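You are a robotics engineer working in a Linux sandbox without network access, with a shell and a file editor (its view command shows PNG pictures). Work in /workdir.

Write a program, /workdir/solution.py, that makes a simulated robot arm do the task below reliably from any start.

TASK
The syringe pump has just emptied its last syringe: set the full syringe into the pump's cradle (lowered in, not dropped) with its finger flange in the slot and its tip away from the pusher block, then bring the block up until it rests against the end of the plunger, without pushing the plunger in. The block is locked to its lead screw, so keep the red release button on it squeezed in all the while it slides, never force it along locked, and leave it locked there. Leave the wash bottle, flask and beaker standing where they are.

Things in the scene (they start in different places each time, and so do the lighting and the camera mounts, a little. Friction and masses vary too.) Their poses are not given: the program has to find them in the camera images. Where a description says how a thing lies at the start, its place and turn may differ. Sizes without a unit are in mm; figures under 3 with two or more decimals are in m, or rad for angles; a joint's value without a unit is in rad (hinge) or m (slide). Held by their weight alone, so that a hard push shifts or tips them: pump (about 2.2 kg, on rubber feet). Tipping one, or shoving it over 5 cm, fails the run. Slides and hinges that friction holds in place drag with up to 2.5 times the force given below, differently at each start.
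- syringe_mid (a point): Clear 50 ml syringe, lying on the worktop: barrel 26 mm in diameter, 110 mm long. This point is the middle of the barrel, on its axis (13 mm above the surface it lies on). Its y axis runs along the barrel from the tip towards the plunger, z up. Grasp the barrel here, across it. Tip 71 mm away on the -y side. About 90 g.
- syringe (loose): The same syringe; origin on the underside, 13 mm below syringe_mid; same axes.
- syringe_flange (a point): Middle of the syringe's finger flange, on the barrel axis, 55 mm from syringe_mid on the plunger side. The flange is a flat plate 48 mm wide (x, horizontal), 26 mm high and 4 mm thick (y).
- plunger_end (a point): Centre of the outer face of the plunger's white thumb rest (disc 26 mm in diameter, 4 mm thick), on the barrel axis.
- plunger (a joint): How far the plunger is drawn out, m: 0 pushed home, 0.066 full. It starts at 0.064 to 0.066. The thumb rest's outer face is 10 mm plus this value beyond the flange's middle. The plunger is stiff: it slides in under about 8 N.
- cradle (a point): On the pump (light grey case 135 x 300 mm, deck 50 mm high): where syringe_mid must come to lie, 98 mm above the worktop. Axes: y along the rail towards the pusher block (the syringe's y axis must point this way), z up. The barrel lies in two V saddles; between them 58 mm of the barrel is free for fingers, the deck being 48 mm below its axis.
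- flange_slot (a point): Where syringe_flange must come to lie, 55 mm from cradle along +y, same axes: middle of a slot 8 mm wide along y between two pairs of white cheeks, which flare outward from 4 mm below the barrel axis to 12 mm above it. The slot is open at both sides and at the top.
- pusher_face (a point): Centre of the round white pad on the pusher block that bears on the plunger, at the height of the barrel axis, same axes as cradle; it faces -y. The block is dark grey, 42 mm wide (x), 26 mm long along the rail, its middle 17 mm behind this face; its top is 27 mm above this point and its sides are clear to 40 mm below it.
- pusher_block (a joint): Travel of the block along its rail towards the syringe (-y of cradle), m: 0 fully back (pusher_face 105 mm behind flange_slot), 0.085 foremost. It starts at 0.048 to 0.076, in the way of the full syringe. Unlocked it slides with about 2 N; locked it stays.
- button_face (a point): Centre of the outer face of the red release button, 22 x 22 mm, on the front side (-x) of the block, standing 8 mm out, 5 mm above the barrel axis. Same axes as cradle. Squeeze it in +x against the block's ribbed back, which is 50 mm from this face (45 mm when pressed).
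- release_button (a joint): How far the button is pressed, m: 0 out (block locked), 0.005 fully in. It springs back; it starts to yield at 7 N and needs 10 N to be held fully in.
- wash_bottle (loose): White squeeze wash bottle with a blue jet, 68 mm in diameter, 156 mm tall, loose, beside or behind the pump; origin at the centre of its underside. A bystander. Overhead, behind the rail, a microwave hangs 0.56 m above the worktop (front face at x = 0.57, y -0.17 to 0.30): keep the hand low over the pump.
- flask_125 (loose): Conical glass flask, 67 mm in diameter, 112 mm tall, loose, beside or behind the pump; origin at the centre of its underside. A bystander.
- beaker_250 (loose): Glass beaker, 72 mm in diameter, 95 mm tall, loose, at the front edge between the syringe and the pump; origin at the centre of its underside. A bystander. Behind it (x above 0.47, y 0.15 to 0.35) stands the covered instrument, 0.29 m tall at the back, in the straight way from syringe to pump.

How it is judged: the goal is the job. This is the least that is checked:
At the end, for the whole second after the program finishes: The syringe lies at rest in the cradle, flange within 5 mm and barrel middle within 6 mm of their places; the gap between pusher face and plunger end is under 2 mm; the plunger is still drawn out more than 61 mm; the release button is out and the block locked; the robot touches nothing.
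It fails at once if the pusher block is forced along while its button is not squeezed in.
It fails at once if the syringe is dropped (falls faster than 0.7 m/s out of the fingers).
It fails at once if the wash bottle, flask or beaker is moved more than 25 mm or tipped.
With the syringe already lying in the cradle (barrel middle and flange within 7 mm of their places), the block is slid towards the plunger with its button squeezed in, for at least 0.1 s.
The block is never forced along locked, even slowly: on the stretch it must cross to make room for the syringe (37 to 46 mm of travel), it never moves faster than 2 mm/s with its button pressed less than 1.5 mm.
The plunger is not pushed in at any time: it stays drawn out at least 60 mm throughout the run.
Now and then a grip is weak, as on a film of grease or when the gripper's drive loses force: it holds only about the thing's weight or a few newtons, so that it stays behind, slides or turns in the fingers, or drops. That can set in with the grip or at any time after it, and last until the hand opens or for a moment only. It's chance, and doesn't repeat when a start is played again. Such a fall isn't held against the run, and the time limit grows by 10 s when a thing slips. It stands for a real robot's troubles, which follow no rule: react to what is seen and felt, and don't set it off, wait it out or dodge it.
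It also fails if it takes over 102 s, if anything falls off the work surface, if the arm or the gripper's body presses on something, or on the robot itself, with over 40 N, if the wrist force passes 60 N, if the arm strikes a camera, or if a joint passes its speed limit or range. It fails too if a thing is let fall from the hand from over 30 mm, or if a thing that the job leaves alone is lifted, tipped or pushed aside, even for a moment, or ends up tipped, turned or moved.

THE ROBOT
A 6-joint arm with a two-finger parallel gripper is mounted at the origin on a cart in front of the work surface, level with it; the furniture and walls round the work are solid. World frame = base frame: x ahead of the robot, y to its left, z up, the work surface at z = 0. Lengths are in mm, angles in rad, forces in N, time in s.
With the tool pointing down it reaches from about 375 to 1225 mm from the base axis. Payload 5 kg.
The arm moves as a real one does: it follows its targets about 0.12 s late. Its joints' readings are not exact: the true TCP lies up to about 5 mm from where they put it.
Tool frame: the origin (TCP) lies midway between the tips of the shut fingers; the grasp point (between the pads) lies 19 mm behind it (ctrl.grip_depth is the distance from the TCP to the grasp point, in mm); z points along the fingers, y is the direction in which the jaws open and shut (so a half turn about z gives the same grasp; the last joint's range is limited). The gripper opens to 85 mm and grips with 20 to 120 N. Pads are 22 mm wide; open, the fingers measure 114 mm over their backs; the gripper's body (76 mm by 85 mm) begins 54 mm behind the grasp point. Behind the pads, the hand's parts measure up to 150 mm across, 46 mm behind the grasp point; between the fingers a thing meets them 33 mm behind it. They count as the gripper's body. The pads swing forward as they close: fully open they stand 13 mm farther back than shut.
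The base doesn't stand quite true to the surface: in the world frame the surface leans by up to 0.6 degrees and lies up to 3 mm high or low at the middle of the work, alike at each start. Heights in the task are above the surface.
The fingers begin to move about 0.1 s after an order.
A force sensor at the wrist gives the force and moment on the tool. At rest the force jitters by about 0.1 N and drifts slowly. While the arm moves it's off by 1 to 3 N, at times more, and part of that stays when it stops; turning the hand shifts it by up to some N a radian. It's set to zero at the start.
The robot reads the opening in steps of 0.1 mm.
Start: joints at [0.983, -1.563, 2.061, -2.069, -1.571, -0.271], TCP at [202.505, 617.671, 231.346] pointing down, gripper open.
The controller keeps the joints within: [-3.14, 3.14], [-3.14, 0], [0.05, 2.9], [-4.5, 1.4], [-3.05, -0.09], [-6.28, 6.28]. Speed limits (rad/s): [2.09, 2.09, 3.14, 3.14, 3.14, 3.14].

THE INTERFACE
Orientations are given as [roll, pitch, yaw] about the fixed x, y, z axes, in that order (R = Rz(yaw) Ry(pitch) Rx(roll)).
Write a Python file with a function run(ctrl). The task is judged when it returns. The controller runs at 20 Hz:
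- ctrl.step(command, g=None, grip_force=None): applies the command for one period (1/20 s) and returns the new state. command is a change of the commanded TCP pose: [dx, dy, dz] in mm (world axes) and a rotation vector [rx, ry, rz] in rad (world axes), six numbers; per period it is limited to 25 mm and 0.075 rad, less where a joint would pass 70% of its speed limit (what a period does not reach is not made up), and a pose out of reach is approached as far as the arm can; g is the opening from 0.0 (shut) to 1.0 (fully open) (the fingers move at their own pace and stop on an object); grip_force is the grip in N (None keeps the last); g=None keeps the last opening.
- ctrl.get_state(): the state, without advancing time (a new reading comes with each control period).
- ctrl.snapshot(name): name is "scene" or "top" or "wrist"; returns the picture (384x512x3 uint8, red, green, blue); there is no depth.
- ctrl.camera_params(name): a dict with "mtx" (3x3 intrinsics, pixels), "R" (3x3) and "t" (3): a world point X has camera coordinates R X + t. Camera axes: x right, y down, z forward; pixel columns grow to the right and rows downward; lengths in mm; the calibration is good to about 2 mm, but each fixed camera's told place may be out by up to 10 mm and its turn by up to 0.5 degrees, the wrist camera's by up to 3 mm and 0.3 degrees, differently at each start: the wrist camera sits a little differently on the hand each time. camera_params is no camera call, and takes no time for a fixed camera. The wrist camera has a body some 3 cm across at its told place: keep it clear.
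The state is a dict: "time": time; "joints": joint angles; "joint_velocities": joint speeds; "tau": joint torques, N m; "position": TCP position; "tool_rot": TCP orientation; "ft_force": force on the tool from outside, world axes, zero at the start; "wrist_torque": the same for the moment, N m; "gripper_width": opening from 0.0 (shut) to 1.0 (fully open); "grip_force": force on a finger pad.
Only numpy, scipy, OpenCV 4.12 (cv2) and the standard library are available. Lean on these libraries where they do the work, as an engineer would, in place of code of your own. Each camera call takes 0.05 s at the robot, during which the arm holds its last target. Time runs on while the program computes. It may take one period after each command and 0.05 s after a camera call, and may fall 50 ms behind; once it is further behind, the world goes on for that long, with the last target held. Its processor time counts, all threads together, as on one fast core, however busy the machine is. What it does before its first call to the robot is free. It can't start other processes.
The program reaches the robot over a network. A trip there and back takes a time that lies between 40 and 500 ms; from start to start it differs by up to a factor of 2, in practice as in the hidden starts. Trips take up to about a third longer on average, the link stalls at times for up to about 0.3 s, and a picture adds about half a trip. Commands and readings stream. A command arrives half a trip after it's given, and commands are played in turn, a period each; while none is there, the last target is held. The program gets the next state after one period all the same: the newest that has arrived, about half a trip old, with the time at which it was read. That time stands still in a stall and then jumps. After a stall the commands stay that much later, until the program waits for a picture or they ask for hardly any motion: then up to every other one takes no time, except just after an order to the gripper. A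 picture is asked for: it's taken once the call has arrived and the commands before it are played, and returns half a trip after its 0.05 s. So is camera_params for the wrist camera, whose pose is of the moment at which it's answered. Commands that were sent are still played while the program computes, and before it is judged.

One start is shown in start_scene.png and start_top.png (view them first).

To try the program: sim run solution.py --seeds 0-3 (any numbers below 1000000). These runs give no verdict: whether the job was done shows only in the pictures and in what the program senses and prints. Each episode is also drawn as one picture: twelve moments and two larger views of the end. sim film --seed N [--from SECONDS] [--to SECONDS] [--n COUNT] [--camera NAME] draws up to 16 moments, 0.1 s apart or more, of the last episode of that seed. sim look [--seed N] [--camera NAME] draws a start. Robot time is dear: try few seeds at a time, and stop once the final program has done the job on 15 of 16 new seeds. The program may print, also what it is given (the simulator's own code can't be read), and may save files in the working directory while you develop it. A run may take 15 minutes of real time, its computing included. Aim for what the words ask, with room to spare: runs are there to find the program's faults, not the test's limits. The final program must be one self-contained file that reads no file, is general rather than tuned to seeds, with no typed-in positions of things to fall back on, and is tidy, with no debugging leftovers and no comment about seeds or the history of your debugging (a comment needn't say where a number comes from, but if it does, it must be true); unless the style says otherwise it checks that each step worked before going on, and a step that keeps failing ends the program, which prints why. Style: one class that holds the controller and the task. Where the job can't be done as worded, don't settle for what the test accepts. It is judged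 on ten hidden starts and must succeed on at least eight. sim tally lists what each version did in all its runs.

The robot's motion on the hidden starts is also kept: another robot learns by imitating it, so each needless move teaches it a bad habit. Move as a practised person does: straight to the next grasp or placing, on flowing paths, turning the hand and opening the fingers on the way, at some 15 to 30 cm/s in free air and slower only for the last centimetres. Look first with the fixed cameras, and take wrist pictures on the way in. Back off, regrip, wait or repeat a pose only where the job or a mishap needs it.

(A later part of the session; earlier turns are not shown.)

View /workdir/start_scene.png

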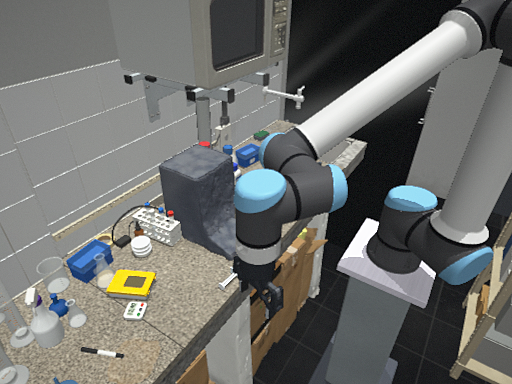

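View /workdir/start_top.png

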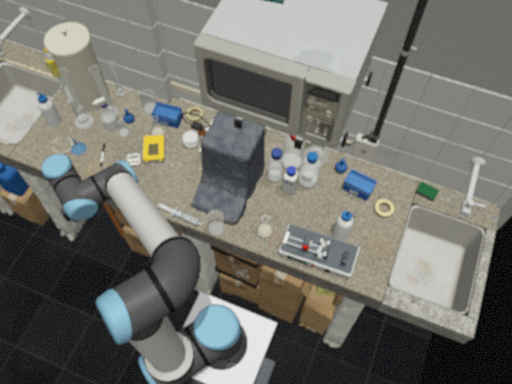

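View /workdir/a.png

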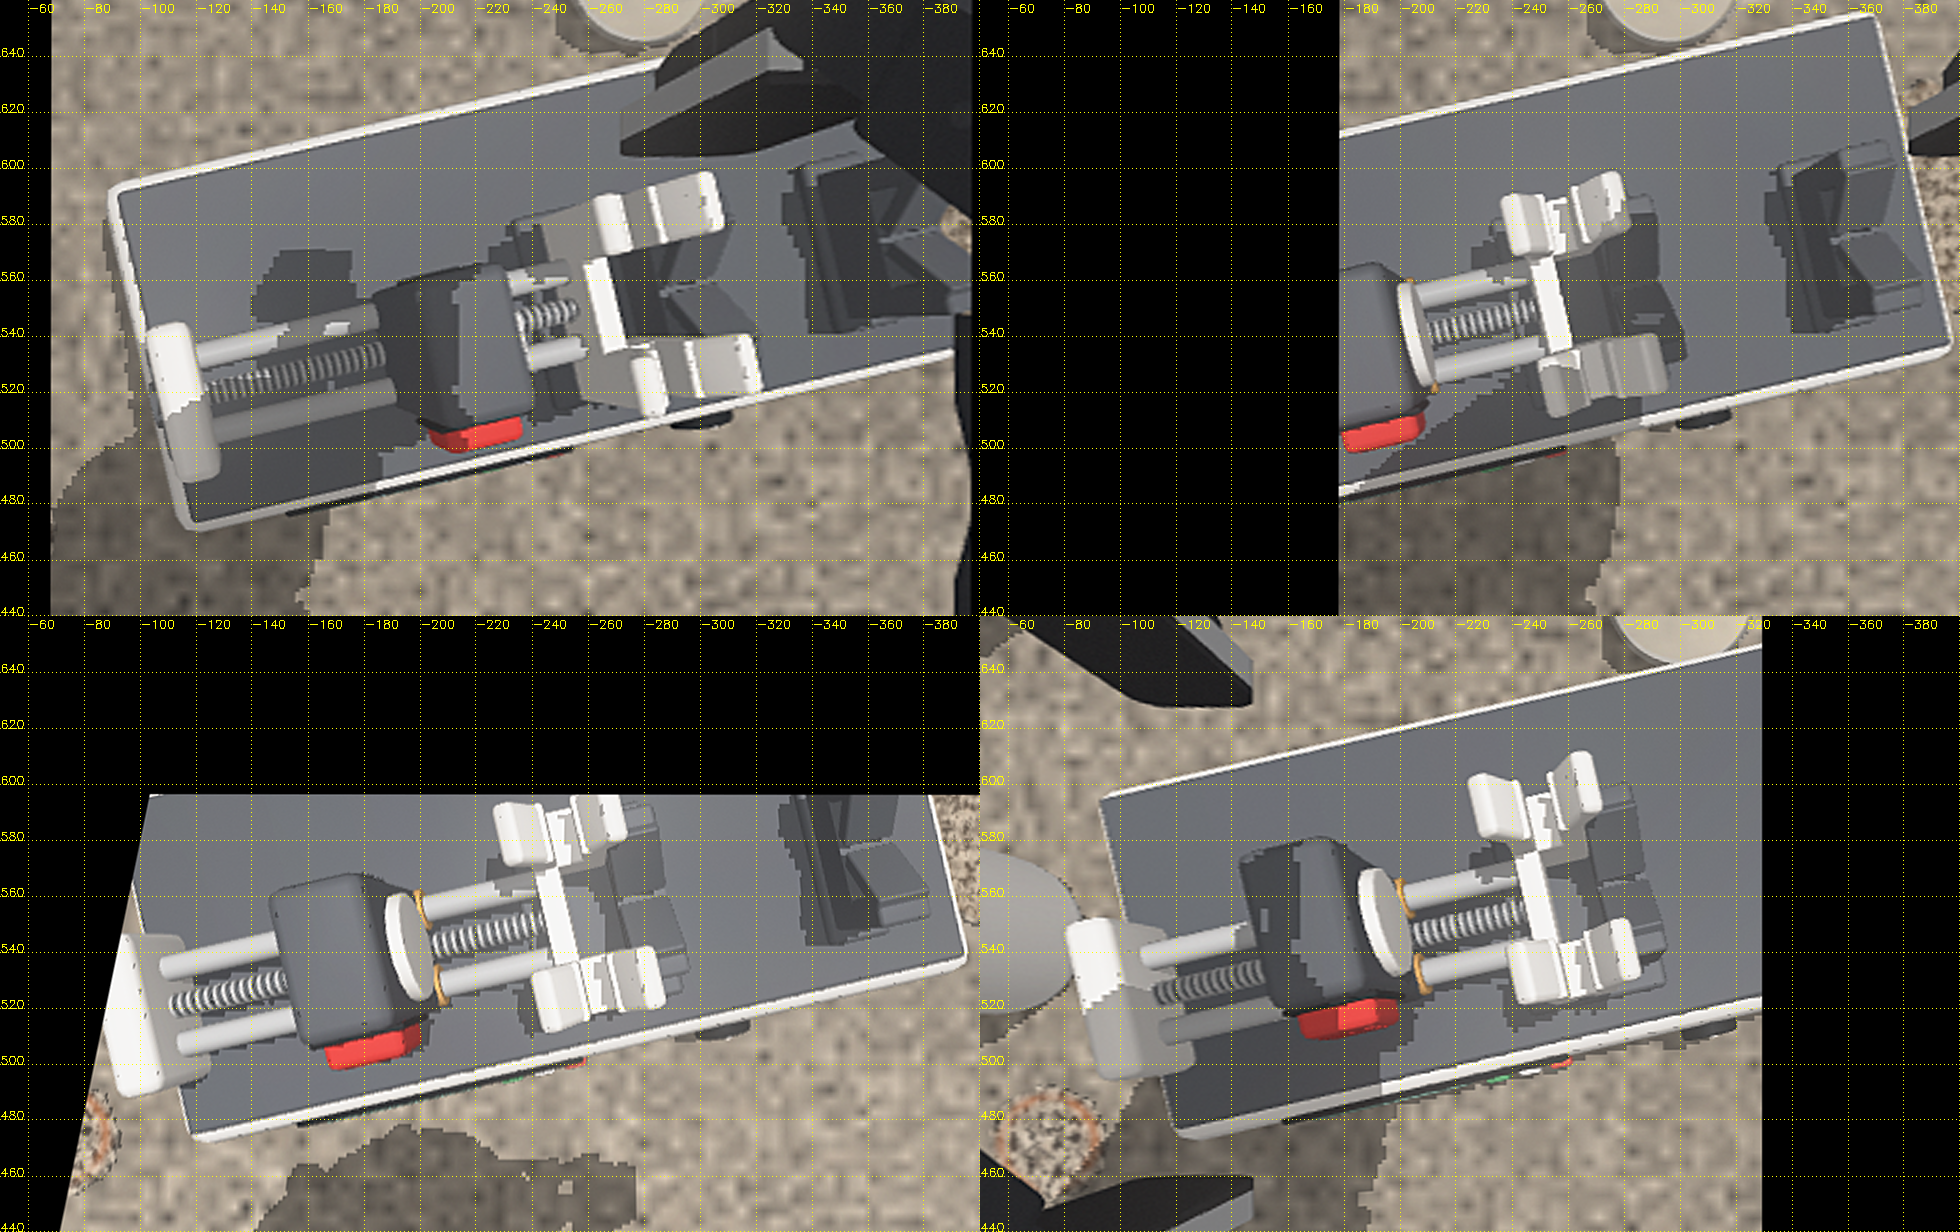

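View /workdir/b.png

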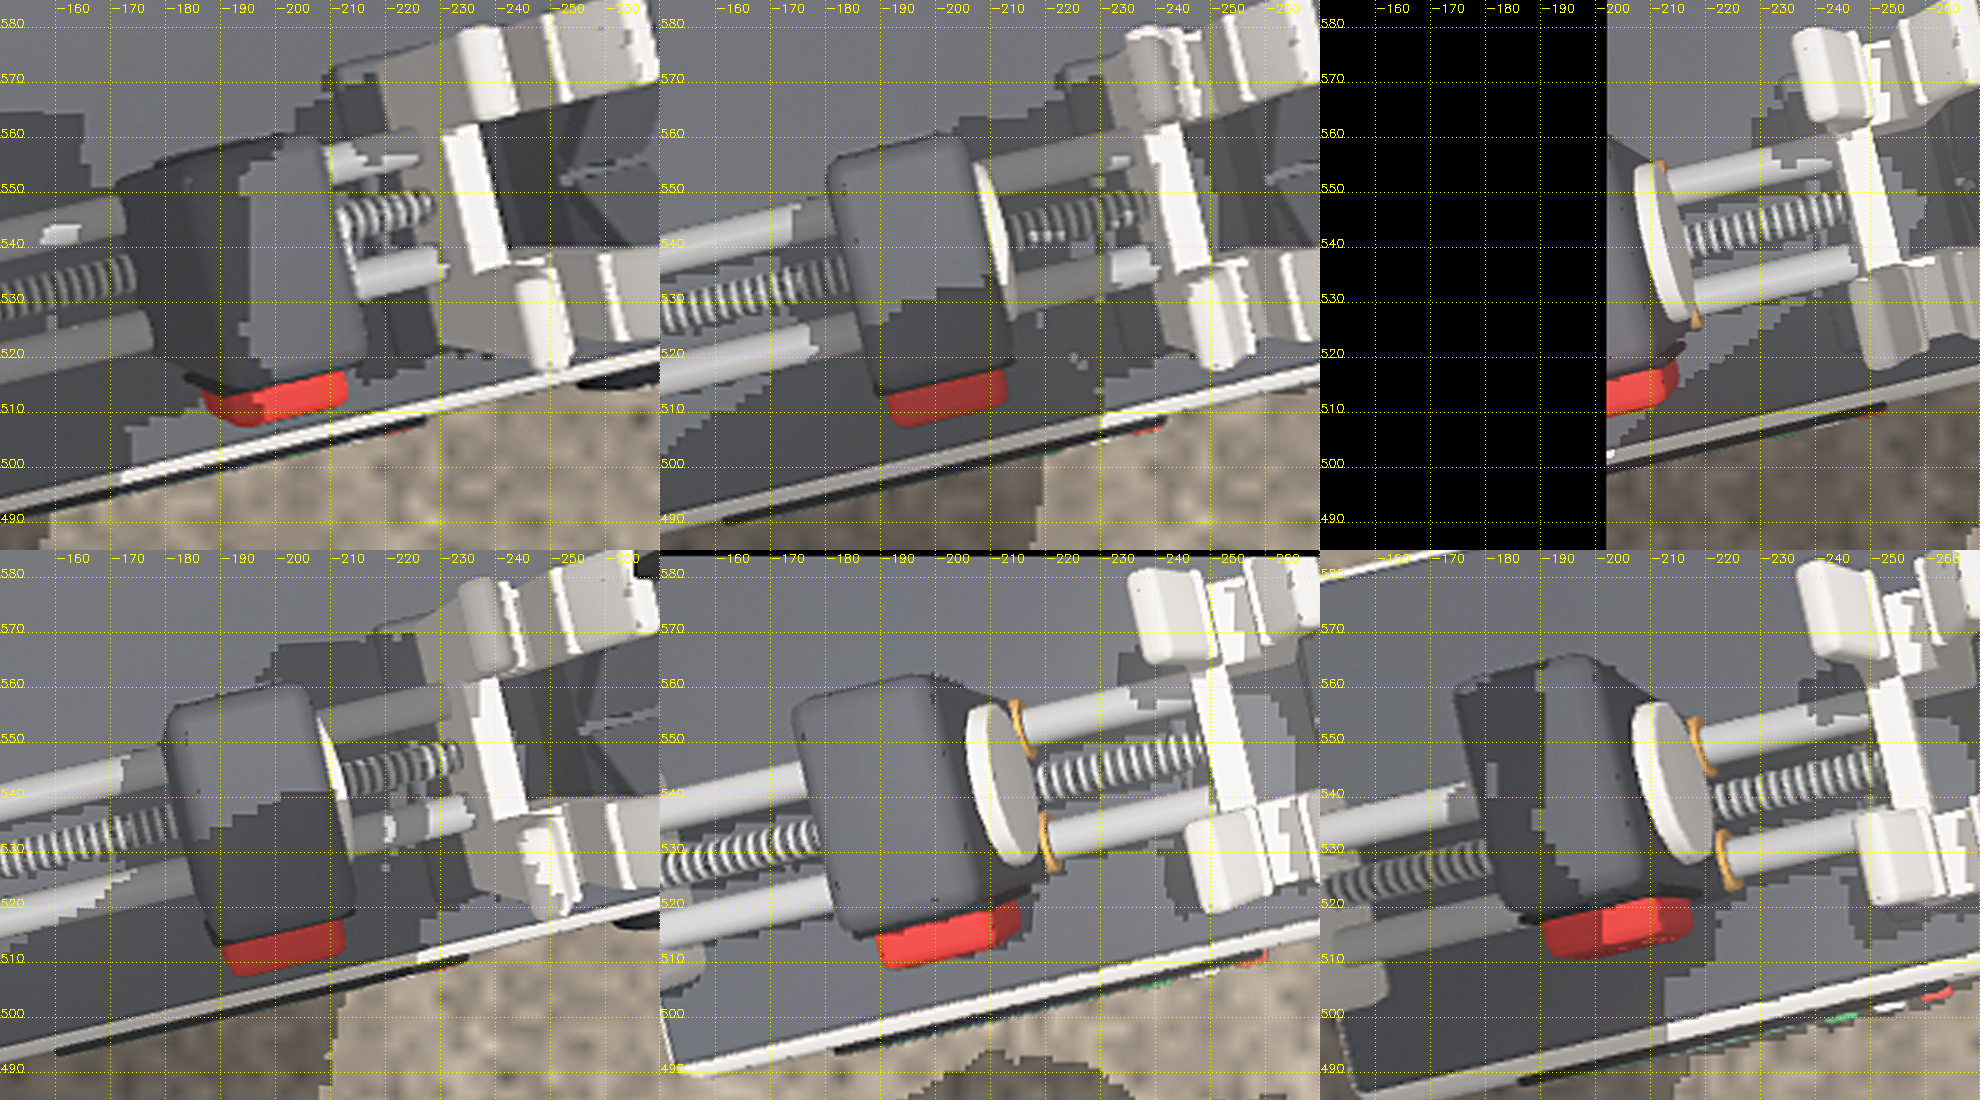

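```bash
cd /workdir; cat > vis.py <<'E'
import itertools
from collections import namedtuple
import cv2
import numpy as np
from scipy.optimize import least_squares
from scipy.spatial.transform import Rotation

Part = namedtuple("Part", "points channel hidden_by", defaults=(None, ()))
_g=np.array([p for p in itertools.product((-1,0,1),repeat=3) if any(p)],float)
BALL=_g/np.linalg.norm(_g,axis=1,keepdims=True)
RING=np.linspace(0,2*np.pi,24,endpoint=False)
def corners(xs,ys,zs): return np.array(list(itertools.product(xs,ys,zs)),float)
def rounded(core,r): return (np.asarray(core,float)[:,None]+r*BALL).reshape(-1,3)
def box(xs,ys,zs,r): return rounded(corners(*[(a+r,b-r) for a,b in (xs,ys,zs)]),r)
def rod(*rings): return np.vstack([np.c_[r*np.cos(RING),np.full(RING.size,y),r*np.sin(RING)] for y,r in rings])
def turn(p): return Rotation.from_euler('ZXY',p[3:6]).as_matrix()

class View:
    def __init__(s,im,K,R,t):
        s.image,s.K,s.R,s.t=im,K,R,t
        r,g,b=cv2.split(im.astype(np.float32))
        light=np.log(r+10)
        s.channels={'light':light,'dark':-light,'red':1.2*(r-g)/(r+g+20),'clear':(b-0.6*r)/60}
    def project(s,X):
        u=(X@s.R.T+s.t)@s.K.T
        return u[...,:2]/u[...,2:]
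def sample(ch,uv):
    uv=uv.astype(np.float32)
    return cv2.remap(ch,uv[...,0],uv[...,1],cv2.INTER_LINEAR,borderMode=cv2.BORDER_REPLICATE)

def outline(view,parts,spacing=2.5):
    """returns per part: idx a, idx b, weight, uv, normal"""
    px={k:view.project(p.points) for k,p in parts.items()}
    hull={k:cv2.convexHull(v.astype(np.float32),returnPoints=False)[:,0] for k,v in px.items()}
    out={}
    for k,p in parts.items():
        if p.channel is None: continue
        a=hull[k]; b=np.roll(a,-1); d=px[k][b]-px[k][a]; L=np.linalg.norm(d,axis=1)+1e-9
        c=np.r_[0,np.cumsum(L)]; s=np.arange(spacing/2,c[-1],spacing); i=np.searchsorted(c,s)-1
        w=((s-c[i])/L[i])[:,None]; uv=px[k][a[i]]+w*d[i]; n=np.c_[d[i,1],-d[i,0]]/L[i,None]
        ok=(uv>4).all(1)&(uv<[507,379]).all(1)
        for h in p.hidden_by:
            if h not in parts: continue
            m=np.zeros((384,512),np.uint8); poly=np.round(px[h][hull[h]]*8).astype(np.int32)
            cv2.fillConvexPoly(m,poly,1,shift=3); cv2.polylines(m,[poly],True,1,3,shift=3)
            q=np.clip(np.round(uv).astype(int),0,[511,383]); ok&=m[q[:,1],q[:,0]]==0
        out[k]=(a[i][ok],b[i][ok],w[ok],uv[ok],n[ok])
    return out
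def search(ch,uv,n,reach):
    s=np.arange(-reach-1,reach+1.01,.5)
    t=np.c_[-n[:,1],n[:,0]]
    prof=sum(sample(ch,uv[:,None]+s[None,:,None]*n[:,None]+k*t[:,None]) for k in (-1,0,1))/3
    g=prof[:,:-4]-prof[:,4:]; s=s[2:-2]
    j=(g*(1-.4*(s/reach)**2))[:,1:-1].argmax(1)+1; r=np.arange(len(j))
    g1=prof[:,1:-3]-prof[:,3:-1]
    a,b,c=[(g+g1)[r,j+k] for k in (-1,0,1)]
    off=s[j]+.5*np.clip(.5*(a-c)/np.minimum(a-2*b+c,-1e-6),-1,1)
    return off,g[r,j]
def draw(view,parts,sc=3):
    im=cv2.resize(view.image[...,::-1],None,fx=sc,fy=sc,interpolation=2)
    for k,(a,b,w,uv,n) in outline(view,parts).items():
        off,g=search(view.channels[parts[k].channel],uv,n,2) if len(uv) else ([],[])
        for q,o,gg in zip(uv,off,g):
            cv2.circle(im,tuple(np.round(((q+.5)*sc-.5)*8).astype(int)),10,(0,255,0) if abs(o)<.7 and gg>.15 else (255,0,255),-1,cv2.LINE_AA,3)
    return im
def fitmulti(views,model,p0,sig,reaches,verbose=False):
    """model(p,i)-> view,parts"""
    p=np.array(p0,float); sig=np.array(sig,float); free=np.nonzero(sig)[0]
    for reach in reaches:
        J=[];r=[];names=[]
        for i in range(views):
            v,parts=model(p,i); o=outline(v,parts)
            def pos(pp):
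                v,parts=model(pp,i)
                return np.concatenate([(v.project(parts[k].points[a]*(1-w)+parts[k].points[b]*w)*n).sum(1) for k,(a,b,w,uv,n) in o.items()])
            off,g=map(np.concatenate,zip(*[search(v.channels[parts[k].channel],uv,n,reach) for k,(a,b,w,uv,n) in o.items() if len(uv)]))
            base=pos(p); Ji=np.stack([(pos(p+np.eye(len(p))[j]*sig[j]*1e-3)-base)*1e3 for j in free],1)
            ok=g>.15; J.append(Ji[ok]); r.append(off[ok])
        J=np.vstack(J); r=np.concatenate(r); z0=((p-p0)[free]/sig[free])
        A=np.vstack([J,np.eye(len(free))]); y=np.r_[r,-z0]
        z=least_squares(lambda z:A@z-y,np.zeros(len(free)),lambda z:A,loss='cauchy',f_scale=reach/6).x
        p[free]+=z*sig[free]
        if verbose: print(reach,len(r),np.median(abs(J@z-r)),np.mean(abs(J@z-r)<.7))
    return p
E
cat > cal.py <<'E'
import pickle,glob
from vis import *
np.set_printoptions(precision=2,suppress=True,linewidth=150)
o=pickle.load(open(sorted(glob.glob('d/p1*'))[-1],'rb'))
D=dict(dx0=-46,dx1=76,dy0=-79,dy1=205,ci=14,co=31,cy=13.5,cz=11,cr=2.3,by=6.3,bz=-3,padr=14.5,padt=4,butx=-29,buty=17,butw=11,butz=16,butr=2)
def pump(p,d):
    d=type('D',(),d); f=160-p[6]
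    P={'deck':Part(corners((d.dx0,d.dx1),(d.dy0,d.dy1),(-48,)),'dark',('block','button','end','c0','c1','c2','c3')),
       'block':Part(box((-21,21),(f+4,f+30),(-40,27),3)),
       'end':Part(corners((-26,26),(192,206),(-48,-10))),
       'post':Part(corners((-30,30),(46,64),(-48,-4))),
       'pad':Part(rod((f,d.padr),(f+d.padt,d.padr)),'light',('btop',)),
       'btop':Part(box((-21,21),(f+4,f+30),(15,27),3)),
       'button':Part(box((d.butx,-18),(f+d.buty-d.butw,f+d.buty+d.butw),(10-d.butz,d.butz),d.butr),'red',('block',))}
    for i,(sx,sy) in enumerate(itertools.product((-1,1),(-1,1))):
        P[f'c{i}']=Part(rounded([(sx*x,55+sy*y,z) for x in (d.ci+d.cr,d.co-d.cr) for y,z in ((d.cy,d.cz),(d.by,d.bz))],d.cr),'light',('post',))
    R=turn(p)
    return {k:v._replace(points=v.points@R.T+p[:3]) for k,v in P.items()}
ids=[4,5,6,7,8,9,10,11,12]
V=[View(o[i][0],o[i][1]['mtx'],o[i][1]['R'],o[i][1]['t']) for i in ids]
import copy
def model(p,i):
    v=copy.copy(V[i]); dR=Rotation.from_rotvec(p[10:13]).as_matrix()
    v.R=dR@v.R; v.t=dR@v.t+p[7:10]; v.K=v.K.copy(); v.K[0,0]*=1+p[13]; v.K[1,1]*=1+p[13]
    return v,pump(p,dict(zip(D,p[14:])))
p=np.r_[563.2,-307.6,98,np.radians(12.8),0,0,60,np.zeros(7),list(D.values())]
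sig=np.r_[5,5,5,.05,.01,.01,10,3,3,0,.005,.005,.005,0,np.zeros(len(D))]
p=fitmulti(len(V),model,p,sig,(8,6,4),True)
sig[14:]=2; sig[13]=.01
p=fitmulti(len(V),model,p,sig,(5,4,3,2,2,2),True)
print(p[:3],np.degrees(p[3:6]),p[6:10],np.degrees(p[10:13]),p[13]*100,dict(zip(D,p[14:].round(2).tolist())))
ims=[draw(*model(p,i),2) for i in (0,1,3,4,6,8)]
cv2.imwrite('a.png',np.vstack([np.hstack(ims[i:i+2]) for i in (0,2,4)]))
E
python3 cal.py
```

View /workdir/a.png

```text
8 3471 0.3831236168277994 0.6730048977239989
6 3504 0.30750245571010393 0.7109018264840182
4 3406 0.25206805162928664 0.728126834997064
5 3479 0.1334512663609062 0.9094567404426559
4 3753 0.12406848887259193 0.9067412736477485
3 3718 0.10632530575042623 0.9241527703066165
2 3704 0.09588237464165478 0.9271058315334774
2 3708 0.09419548259563476 0.9263754045307443
2 3708 0.09298768062376128 0.9255663430420712
[ 566.66 -313.37   93.24] [13.05  0.23  0.1 ] [56.57 -1.36 -0.09  0.  ] [-0.09 -0.12  0.03] -0.18686722034034595 {'dx0': -46.29, 'dx1': 77.06, 'dy0': -77.38, 'dy1': 211.37, 'ci': 15.06, 'co': 33.07, 'cy': 15.54, 'cz': 10.17, 'cr': 2.4, 'by': 6.17, 'bz': 0.09, 'padr': 16.0, 'padt': 4.57, 'butx': -29.56, 'buty': 17.07, 'butw': 11.22, 'butz': 18.4, 'butr': 3.16}
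```

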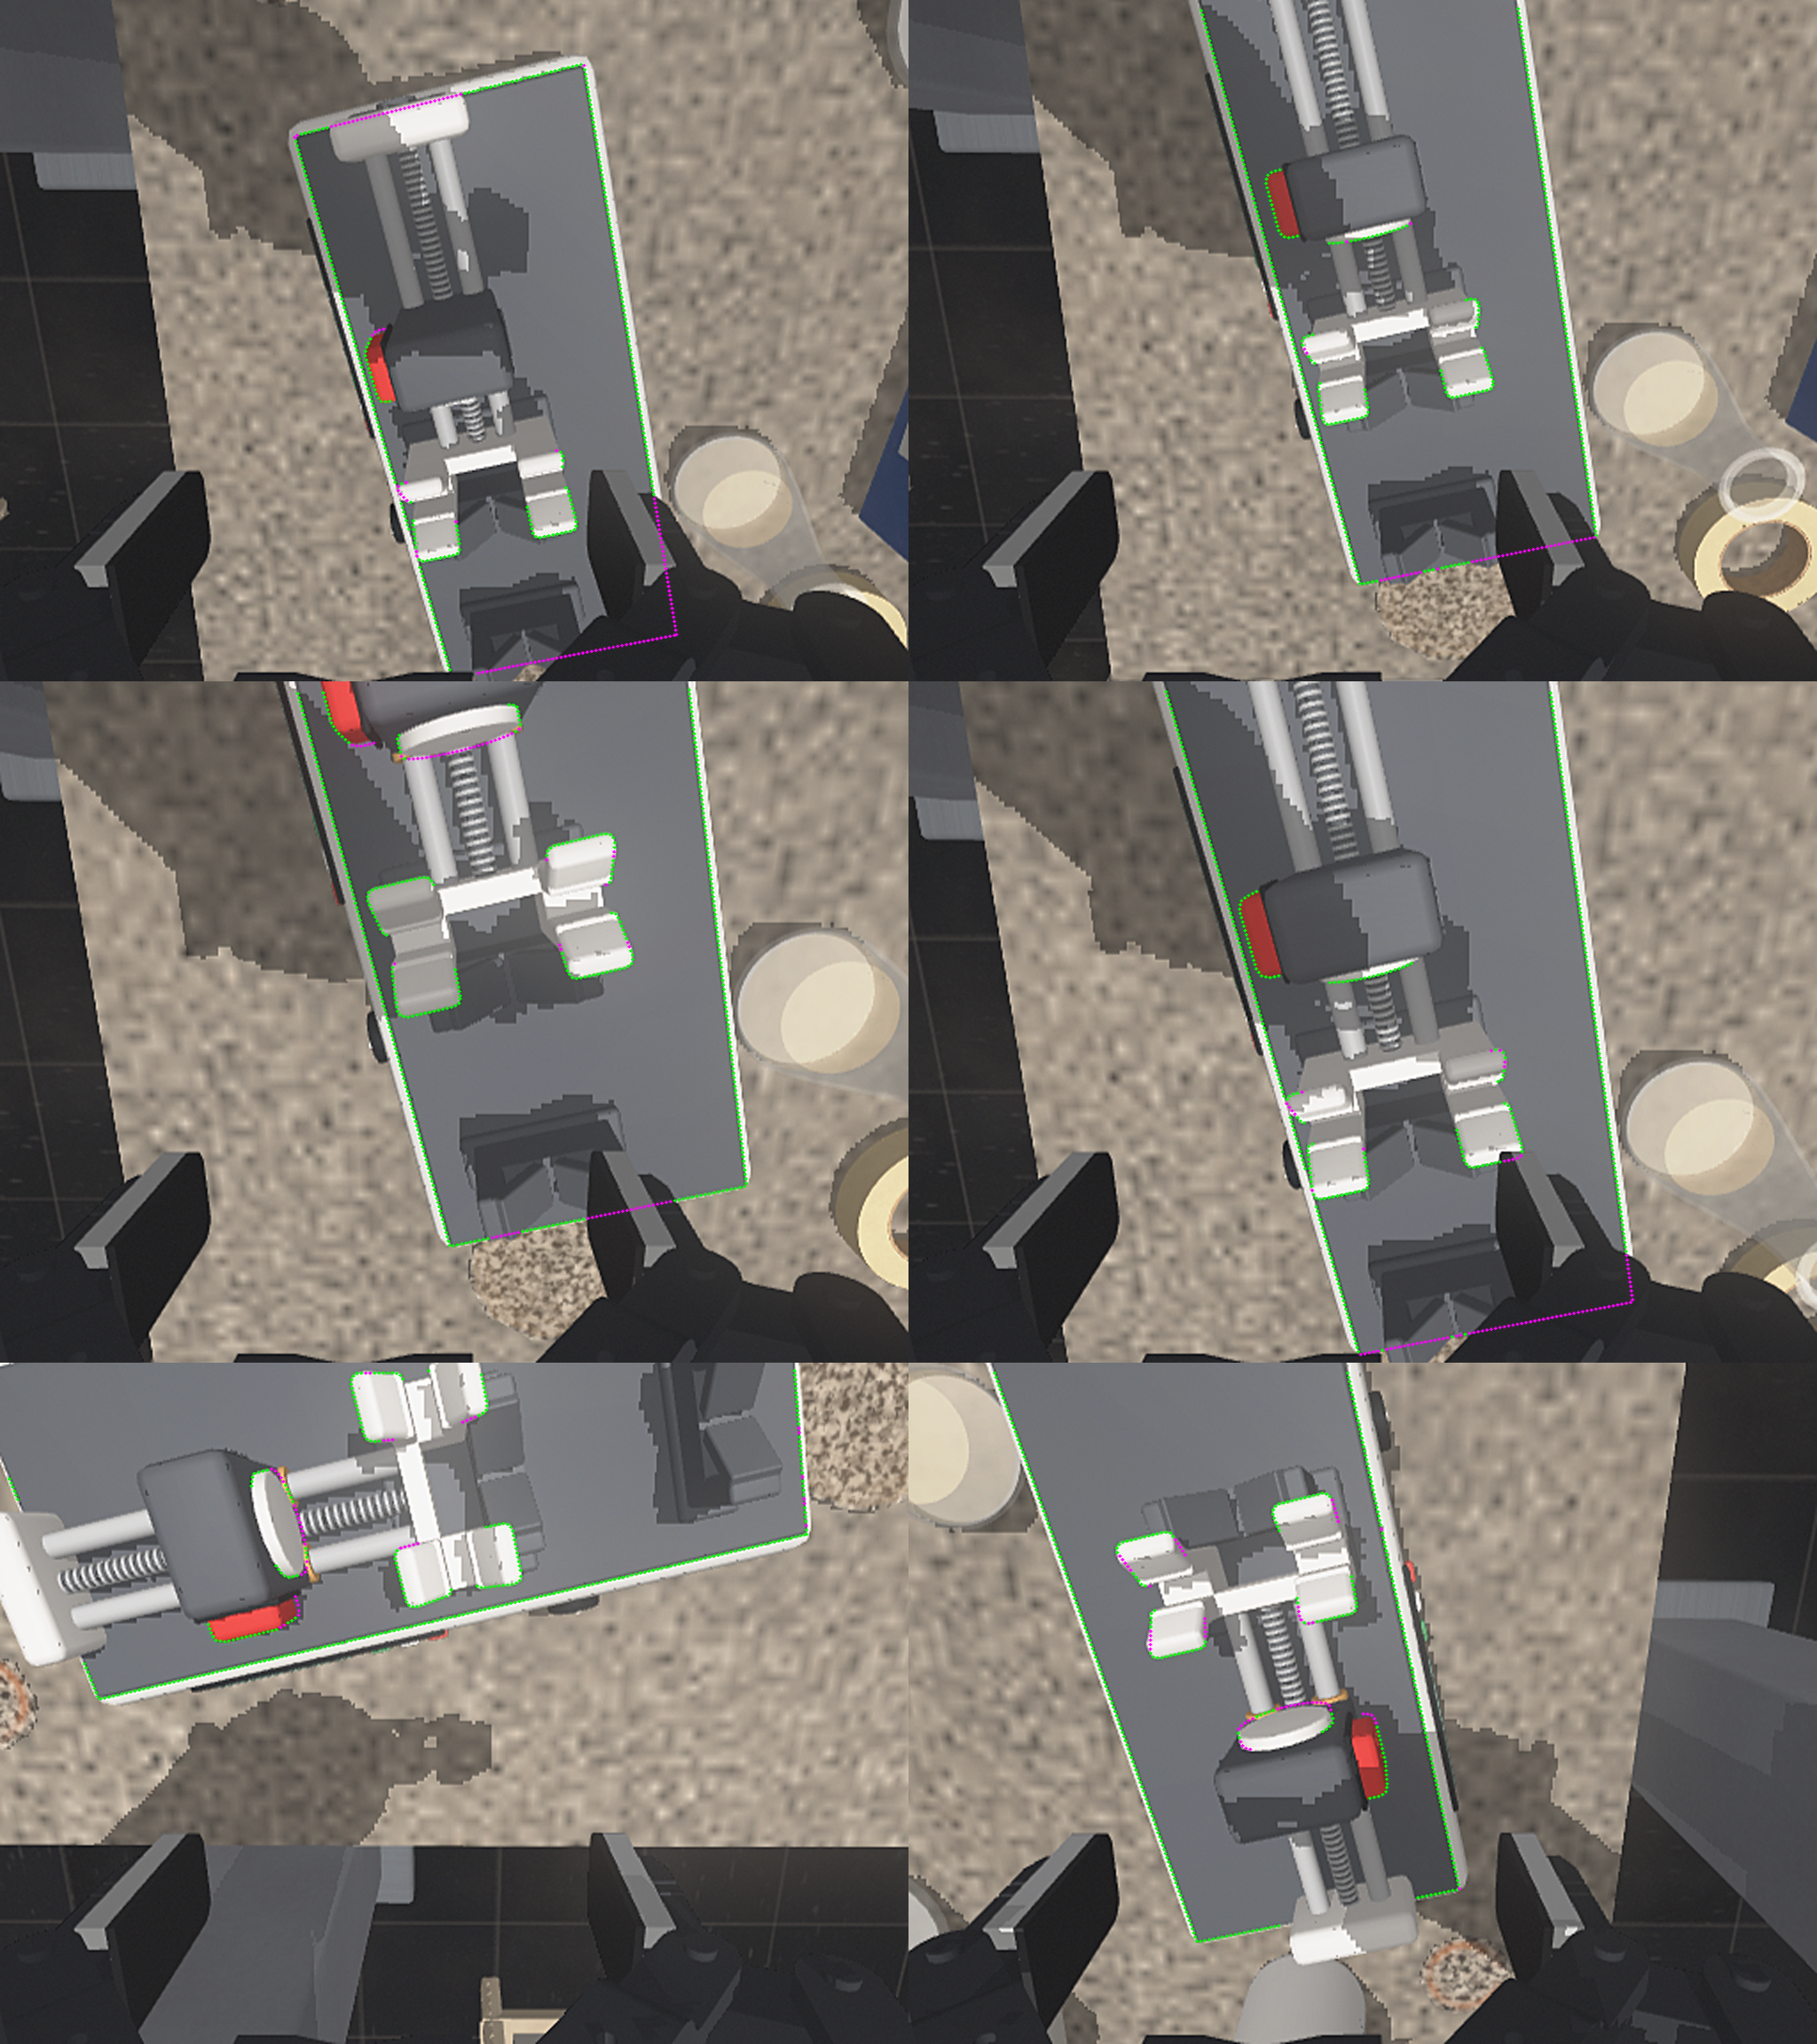

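```bash
cd /workdir; sed -i 's/light=np.log(r+10)/light=r\/130/' vis.py
python3 - <<'E'
s=open('cal.py').read()
s=s.replace("butr=2)","butr=2,padz=0,butlo=-6)").replace("(10-d.butz,d.butz)","(d.butlo,d.butz)").replace("(f+d.padt,d.padr)),","(f+d.padt,d.padr))+[0,0,d.padz],").replace("(15,27),3","(19,27),3").replace("dy1=205","dy1=211").replace("563.2,-307.6,98","566.6,-313.3,93.3").replace("0,0,60,","0,0,56.6,").replace("ci=14,co=31,cy=13.5","ci=15,co=33,cy=15.5").replace('dy0=-79','dy0=-77')
s=s.replace("ims=[draw(*model(p,i),2) for i in (0,1,3,4,6,8)]","ims=[draw(*model(p,i),5)[y*5:y*5+800,x*5:x*5+1000] for i,x,y in ((0,180,150),(1,180,50),(3,150,0),(4,160,80),(6,60,30),(8,120,120))]")
open('cal.py','w').write(s)
E
python3 cal.py
```

View /workdir/a.png

```text
8 3824 0.3511887357089787 0.7390167364016736
6 3836 0.33938909129584827 0.7510427528675704
4 3811 0.30513813209031193 0.7664654946208345
5 3821 0.10420189643267896 0.9246270609788013
4 3836 0.08932590771450741 0.9314389989572471
3 3796 0.08670722305935613 0.9433614330874605
2 3784 0.08423866239737629 0.9468816067653277
2 3784 0.08288252469445881 0.9460887949260042
2 3787 0.08365282100063837 0.9469236862952205
[ 566.67 -313.38   93.19] [13.06  0.22  0.14] [56.21 -1.31 -0.25  0.  ] [-0.13 -0.13  0.03] -0.24655620264377637 {'dx0': -46.28, 'dx1': 77.24, 'dy0': -77.46, 'dy1': 211.51, 'ci': 15.16, 'co': 33.04, 'cy': 15.59, 'cz': 10.42, 'cr': 2.28, 'by': 6.11, 'bz': 0.38, 'padr': 15.69, 'padt': 3.7, 'butx': -29.68, 'buty': 16.7, 'butw': 11.21, 'butz': 18.6, 'butr': 3.26, 'padz': 2.73, 'butlo': -3.97}
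```

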